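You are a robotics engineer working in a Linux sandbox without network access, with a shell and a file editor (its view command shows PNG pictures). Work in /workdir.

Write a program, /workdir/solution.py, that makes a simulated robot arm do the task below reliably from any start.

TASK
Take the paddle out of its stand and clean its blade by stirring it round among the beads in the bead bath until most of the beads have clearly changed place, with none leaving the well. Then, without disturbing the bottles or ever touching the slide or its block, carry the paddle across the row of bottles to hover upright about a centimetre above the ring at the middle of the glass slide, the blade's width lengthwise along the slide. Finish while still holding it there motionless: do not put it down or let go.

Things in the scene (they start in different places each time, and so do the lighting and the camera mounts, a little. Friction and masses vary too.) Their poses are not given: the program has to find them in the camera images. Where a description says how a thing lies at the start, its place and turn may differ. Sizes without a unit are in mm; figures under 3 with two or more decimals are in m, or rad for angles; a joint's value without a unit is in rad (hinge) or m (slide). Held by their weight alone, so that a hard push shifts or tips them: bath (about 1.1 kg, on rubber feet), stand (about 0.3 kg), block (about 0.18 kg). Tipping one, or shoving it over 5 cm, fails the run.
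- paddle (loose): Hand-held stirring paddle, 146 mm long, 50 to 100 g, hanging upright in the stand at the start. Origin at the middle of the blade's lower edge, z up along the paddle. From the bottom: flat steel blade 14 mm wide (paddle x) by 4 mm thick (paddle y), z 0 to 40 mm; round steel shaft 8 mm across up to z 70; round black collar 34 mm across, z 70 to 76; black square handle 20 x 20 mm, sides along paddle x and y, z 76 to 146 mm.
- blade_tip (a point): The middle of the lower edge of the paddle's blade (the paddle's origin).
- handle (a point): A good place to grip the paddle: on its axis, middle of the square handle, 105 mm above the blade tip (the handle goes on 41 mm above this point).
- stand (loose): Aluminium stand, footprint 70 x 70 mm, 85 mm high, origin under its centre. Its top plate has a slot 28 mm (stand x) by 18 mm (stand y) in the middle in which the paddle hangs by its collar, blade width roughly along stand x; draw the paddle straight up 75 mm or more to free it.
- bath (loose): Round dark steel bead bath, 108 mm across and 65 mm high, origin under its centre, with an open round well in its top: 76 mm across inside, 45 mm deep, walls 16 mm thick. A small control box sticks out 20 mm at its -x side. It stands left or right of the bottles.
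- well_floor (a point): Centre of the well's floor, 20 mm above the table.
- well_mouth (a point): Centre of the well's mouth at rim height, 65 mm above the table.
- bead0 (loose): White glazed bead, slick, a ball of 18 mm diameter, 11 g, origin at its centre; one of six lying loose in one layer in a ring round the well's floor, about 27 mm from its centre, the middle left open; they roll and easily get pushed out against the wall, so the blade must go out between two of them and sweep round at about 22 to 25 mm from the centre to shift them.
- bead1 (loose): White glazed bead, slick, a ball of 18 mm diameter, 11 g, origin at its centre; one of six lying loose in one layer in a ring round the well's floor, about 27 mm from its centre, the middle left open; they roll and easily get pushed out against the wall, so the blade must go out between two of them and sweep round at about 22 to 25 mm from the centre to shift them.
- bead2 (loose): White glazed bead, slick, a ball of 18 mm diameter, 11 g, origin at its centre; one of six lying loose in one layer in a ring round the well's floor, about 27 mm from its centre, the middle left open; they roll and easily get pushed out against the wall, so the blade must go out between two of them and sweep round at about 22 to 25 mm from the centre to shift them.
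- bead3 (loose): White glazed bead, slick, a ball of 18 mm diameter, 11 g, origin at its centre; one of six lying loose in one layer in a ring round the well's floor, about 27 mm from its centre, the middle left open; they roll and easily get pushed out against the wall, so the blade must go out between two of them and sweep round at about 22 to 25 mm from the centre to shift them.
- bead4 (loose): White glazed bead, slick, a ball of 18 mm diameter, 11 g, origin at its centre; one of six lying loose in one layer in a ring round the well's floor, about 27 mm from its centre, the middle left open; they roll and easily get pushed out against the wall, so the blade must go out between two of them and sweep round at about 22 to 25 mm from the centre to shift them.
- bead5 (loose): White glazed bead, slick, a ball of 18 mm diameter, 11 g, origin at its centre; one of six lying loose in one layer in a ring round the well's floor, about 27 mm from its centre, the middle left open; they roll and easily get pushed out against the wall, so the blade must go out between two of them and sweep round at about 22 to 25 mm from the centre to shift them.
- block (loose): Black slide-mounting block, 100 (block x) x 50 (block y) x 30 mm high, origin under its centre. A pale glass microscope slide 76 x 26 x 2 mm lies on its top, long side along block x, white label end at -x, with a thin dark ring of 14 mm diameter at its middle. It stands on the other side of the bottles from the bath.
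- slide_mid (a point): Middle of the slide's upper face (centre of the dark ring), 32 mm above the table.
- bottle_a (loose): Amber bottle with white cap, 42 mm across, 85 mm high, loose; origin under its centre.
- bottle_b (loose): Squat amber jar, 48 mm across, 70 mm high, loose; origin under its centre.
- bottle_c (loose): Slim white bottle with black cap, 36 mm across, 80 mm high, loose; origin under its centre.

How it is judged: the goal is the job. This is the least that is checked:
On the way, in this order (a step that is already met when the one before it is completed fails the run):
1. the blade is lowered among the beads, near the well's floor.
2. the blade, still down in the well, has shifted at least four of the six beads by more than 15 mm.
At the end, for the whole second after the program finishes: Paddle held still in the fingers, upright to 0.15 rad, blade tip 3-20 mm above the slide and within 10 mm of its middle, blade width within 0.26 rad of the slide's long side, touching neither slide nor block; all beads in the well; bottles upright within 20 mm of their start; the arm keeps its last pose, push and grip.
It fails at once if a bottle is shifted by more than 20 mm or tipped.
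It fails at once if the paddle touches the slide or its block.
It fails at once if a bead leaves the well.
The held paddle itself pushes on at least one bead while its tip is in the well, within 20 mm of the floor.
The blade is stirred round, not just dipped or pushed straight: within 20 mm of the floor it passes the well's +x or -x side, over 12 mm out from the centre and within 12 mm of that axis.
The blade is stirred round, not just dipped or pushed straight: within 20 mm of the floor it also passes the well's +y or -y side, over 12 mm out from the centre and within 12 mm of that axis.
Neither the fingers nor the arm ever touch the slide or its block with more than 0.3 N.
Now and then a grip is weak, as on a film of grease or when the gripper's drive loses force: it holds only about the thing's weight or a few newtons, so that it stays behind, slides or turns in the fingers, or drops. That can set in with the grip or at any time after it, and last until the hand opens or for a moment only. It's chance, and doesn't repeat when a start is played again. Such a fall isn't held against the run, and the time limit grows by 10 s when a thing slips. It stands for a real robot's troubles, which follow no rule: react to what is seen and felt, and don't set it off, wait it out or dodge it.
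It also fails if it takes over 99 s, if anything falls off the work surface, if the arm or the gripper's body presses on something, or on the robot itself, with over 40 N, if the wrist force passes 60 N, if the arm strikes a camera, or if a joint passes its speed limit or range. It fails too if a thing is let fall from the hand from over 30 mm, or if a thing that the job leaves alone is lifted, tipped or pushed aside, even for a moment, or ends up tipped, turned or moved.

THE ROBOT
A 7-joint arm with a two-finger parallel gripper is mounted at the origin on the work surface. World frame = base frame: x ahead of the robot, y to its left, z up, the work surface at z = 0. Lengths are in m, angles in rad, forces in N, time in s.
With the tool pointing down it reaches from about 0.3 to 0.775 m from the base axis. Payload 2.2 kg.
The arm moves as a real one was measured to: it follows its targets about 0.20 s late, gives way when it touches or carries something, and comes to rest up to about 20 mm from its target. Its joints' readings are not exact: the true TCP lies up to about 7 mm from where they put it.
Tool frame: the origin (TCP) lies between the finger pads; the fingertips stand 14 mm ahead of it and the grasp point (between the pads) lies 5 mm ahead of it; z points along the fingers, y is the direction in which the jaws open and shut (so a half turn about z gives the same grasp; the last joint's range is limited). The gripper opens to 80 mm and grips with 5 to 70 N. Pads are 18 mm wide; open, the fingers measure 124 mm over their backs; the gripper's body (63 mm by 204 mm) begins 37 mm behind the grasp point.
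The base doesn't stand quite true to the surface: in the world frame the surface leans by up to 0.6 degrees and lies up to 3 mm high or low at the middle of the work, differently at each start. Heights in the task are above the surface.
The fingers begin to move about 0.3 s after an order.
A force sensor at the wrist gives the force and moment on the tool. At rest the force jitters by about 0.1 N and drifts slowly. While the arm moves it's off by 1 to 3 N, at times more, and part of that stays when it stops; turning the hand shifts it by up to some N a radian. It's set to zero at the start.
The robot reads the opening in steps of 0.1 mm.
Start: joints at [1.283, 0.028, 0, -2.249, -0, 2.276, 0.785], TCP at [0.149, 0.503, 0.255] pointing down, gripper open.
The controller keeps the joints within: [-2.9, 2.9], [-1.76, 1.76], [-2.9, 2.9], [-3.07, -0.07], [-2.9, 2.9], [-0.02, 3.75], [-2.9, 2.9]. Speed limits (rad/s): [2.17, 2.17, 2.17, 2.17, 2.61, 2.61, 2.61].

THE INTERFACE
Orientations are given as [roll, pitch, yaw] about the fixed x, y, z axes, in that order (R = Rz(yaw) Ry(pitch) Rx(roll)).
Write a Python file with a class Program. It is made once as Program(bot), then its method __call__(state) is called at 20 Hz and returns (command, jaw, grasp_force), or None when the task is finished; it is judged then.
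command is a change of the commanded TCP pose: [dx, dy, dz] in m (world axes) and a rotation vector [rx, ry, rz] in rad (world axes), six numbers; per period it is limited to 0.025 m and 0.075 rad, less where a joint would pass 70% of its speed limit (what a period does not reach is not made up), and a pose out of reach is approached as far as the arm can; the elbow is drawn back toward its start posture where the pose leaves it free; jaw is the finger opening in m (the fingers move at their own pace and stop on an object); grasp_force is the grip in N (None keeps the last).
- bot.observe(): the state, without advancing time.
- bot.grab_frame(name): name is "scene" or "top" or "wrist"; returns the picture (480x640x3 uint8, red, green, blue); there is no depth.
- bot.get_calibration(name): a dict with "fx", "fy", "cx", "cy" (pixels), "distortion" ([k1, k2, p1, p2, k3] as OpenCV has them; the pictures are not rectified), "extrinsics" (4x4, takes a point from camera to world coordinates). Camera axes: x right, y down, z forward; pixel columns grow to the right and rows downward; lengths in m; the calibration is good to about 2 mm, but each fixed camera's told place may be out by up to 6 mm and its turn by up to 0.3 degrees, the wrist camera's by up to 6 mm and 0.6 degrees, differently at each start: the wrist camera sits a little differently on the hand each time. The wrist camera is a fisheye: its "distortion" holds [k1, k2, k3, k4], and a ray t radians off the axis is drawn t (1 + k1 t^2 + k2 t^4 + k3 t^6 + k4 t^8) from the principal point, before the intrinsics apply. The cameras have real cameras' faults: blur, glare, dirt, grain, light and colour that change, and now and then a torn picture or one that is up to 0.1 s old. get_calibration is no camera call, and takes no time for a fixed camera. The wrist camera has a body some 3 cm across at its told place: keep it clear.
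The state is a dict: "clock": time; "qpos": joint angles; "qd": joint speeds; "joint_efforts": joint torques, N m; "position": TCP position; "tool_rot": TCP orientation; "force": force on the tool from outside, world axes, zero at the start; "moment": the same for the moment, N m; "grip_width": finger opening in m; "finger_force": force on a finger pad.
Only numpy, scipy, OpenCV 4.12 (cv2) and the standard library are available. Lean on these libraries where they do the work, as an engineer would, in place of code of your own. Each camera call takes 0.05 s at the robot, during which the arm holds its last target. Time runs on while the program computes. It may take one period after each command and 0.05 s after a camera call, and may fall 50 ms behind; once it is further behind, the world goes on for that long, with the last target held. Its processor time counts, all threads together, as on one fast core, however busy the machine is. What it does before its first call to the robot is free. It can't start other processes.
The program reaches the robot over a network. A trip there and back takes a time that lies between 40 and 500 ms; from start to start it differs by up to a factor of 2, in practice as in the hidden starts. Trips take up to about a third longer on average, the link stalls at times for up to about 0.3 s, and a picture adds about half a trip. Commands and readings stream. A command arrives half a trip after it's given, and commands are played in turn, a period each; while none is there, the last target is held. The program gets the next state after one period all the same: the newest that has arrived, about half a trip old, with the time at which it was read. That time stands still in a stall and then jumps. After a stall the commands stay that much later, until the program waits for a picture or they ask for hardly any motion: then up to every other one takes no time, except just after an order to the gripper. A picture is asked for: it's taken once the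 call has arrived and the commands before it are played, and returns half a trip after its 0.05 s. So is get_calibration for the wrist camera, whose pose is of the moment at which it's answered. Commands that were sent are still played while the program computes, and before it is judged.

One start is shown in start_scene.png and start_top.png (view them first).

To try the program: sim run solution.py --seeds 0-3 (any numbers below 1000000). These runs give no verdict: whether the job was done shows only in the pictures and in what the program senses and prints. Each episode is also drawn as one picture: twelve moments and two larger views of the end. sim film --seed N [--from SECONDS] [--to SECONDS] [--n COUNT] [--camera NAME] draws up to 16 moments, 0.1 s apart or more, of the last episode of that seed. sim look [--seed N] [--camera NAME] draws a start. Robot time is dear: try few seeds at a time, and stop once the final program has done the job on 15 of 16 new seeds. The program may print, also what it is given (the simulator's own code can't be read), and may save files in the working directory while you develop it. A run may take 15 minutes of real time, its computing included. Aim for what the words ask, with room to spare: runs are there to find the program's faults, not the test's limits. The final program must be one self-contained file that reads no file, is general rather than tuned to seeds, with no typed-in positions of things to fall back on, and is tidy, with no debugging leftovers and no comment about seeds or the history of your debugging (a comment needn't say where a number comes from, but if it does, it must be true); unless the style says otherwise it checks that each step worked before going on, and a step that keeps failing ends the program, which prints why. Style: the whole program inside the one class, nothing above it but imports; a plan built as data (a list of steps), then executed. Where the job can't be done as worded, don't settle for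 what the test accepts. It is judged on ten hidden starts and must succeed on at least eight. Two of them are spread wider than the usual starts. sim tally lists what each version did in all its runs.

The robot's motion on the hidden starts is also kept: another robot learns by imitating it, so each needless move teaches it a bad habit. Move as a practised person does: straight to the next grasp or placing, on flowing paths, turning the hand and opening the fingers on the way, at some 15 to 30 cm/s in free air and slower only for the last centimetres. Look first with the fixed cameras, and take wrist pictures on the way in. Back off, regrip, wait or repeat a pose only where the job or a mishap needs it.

View /workdir/start_scene.png

View /workdir/start_top.png

```bash
cd /workdir; ls -la; sim --help; sim run --help; sim look --help; sim film --help; nproc; python3 -c "import cv2,scipy,numpy;print(cv2.__version__,scipy.__version__,numpy.__version__)"
```

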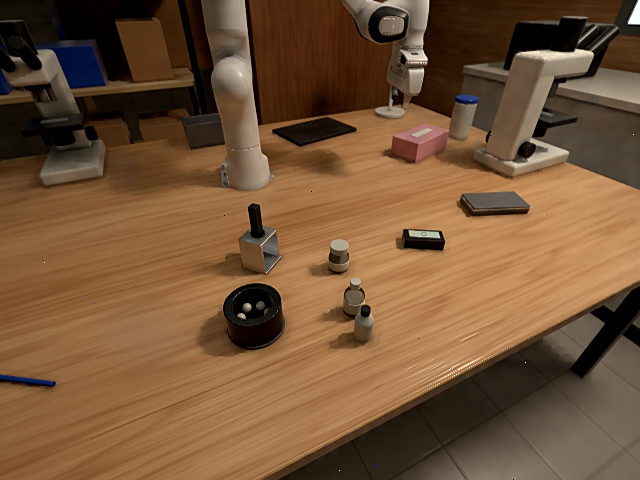

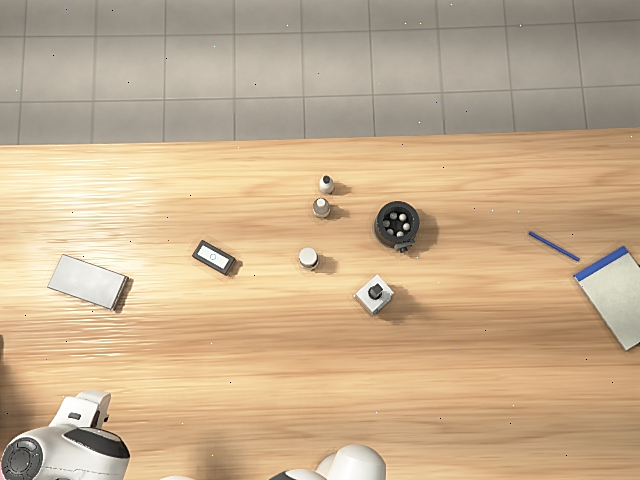

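```text
total 696
drwxr-xr-x  3 agent agent   4096 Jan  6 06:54 .
drwxr-xr-x 23 root  root    4096 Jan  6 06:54 ..
drwxr-xr-x  2 agent agent   4096 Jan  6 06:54 pics
-rw-r--r--  1 agent agent 377211 Jan  1  1970 start_scene.png
-rw-r--r--  1 agent agent 315561 Jan  1  1970 start_top.png
usage: sim [-h] {run,look,film,tally} ...

positional arguments:
  {run,look,film,tally}

options:
  -h, --help            show this help message and exit
usage: sim run [-h] [--seeds SEEDS] [--film] program

positional arguments:
  program

options:
  -h, --help     show this help message and exit
  --seeds SEEDS
  --film
usage: sim look [-h] [--seed SEED] [--camera CAMERA]

options:
  -h, --help       show this help message and exit
  --seed SEED
  --camera CAMERA
usage: sim film [-h] [--seed SEED] [--from START] [--to STOP] [--n N]
                [--camera CAMERA]

options:
  -h, --help       show this help message and exit
  --seed SEED
  --from START
  --to STOP
  --n N
  --camera CAMERA
4
4.12.0 1.16.1 2.3.5
```

```bash
cd /workdir; mkdir -p data; sim look --seed 1 --camera wrist; sim look --seed 1 --camera top; sim look --seed 2; ls pics; sim tally
cat > cap.py <<'E'
import numpy as np, cv2, pickle, time, os
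class Program:
    def __init__(s,bot):
        s.bot=bot
    def __call__(s,st):
        b=s.bot; d={'st':st}
        for n in ['top','scene','wrist']:
            d[n]=b.grab_frame(n); print(n,b.observe()['clock']); d[n+'_cal']=b.get_calibration(n); print(n,b.observe()['clock'],d[n+'_cal'])
        d['top2']=b.grab_frame('top')
        print(st)
        k=len(os.listdir('data'))
        pickle.dump(d,open('data/c_%d.pkl'%(time.time()*1000),'wb'))
        return None
E
sim run cap.py --seeds 0-0; ls data
```

```text
picture: /workdir/pics/look_1.png
picture: /workdir/pics/look_2.png
picture: /workdir/pics/look_3.png
look_1.png
look_2.png
look_3.png
no runs yet
seed 0: ran (3.08 s)
  peaks (forces smoothed over 0.04 s; joint_speed as a share of its limit): {'wrist_N': 0.04, 'joint_speed': 0.0}
  printed:
    top 0.275
    top 0.275 {'fx': 600.5, 'fy': 600.5, 'cx': 332.1, 'cy': 243.9, 'distortion': array([0.0734, 0.    , 0.    , 0.    , 0.    ]), 'extrinsics': array([[ 0.01985251, -0.97727703,  0.2110343 ,  0.25900224],
           [-0.99980107, -0.0189997 ,  0.0060682 ,  0.00624392],
           [-0.00192072, -0.21111279, -0.97745982,  1.52571334],
           [ 0.        ,  0.        ,  0.        ,  1.        ]])}
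    scene 0.6667
    scene 0.6667 {'fx': 332.17777777777775, 'fy': 332.17777777777775, 'cx': 319.5, 'cy': 239.5, 'distortion': array([ 0.001 , -0.0002,  0.    ,  0.    ,  0.    ]), 'extrinsics': array([[ 0.45837461,  0.54866794, -0.69918253,  1.06810639],
           [ 0.8886938 , -0.27341745,  0.36805737, -0.25631549],
           [ 0.01077257, -0.79006733, -0.61292542,  0.53663537],
           [ 0.        ,  0.        ,  0.        ,  1.        ]])}
    wrist 1.0583
    wrist 1.275 {'fx': 152.5, 'fy': 152.2, 'cx': 320.5, 'cy': 237.15, 'distortion': array([ 0.1013, -0.0175,  0.    ,  0.    ]), 'extrinsics': array([[ 9.58869392e-01, -2.69604568e-01, -8.87855041e-02,
             1.75146653e-01],
           [-2.83847576e-01, -9.10526401e-01, -3.00619737e-01,
             5.63736659e-01],
           [ 2.06908908e-04,  3.13456615e-01, -9.49602500e-01,
             3.29250197e-01],
           [ 0.00000000e+00,  0.00000000e+00,  0.00000000e+00,
             1.00000000e+00]])}
    {'clock': 0.0, 'qpos': array([ 1.28288271e+00,  2.90947004e-02,  1.33469872e-04, -2.25457102e+00,
           -2.25929646e-07,  2.27598548e+00,  7.85432771e-01]), 'qd': array([-0.00171306, -0.00071633, -0.00123641,  0.00054545,  0.00095759,
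            0.00256285,  0.00014092]), 'joint_efforts': array([-8.26763468e-02, -3.00264094e+01, -1.00114752e-02,  2.18111516e+01,
            4.71202375e-01,  2.55643459e+00,  3.46730899e-02]), 'position': array([0.14830456, 0.50103518, 0.25146805]), 'tool_rot': array([-3.14158922,  0.00768025,  1.28298053]), 'force': array([0., 0., 0.]), 'moment': array([-0.00206708, -0.00133706, -0.00310921]), 'finger_force': 0.0, 'grip_width': 0.080512}
1 run
c_1799218540939.pkl
```

View /workdir/pics/look_1.png

View /workdir/pics/look_2.png

View /workdir/pics/look_3.png

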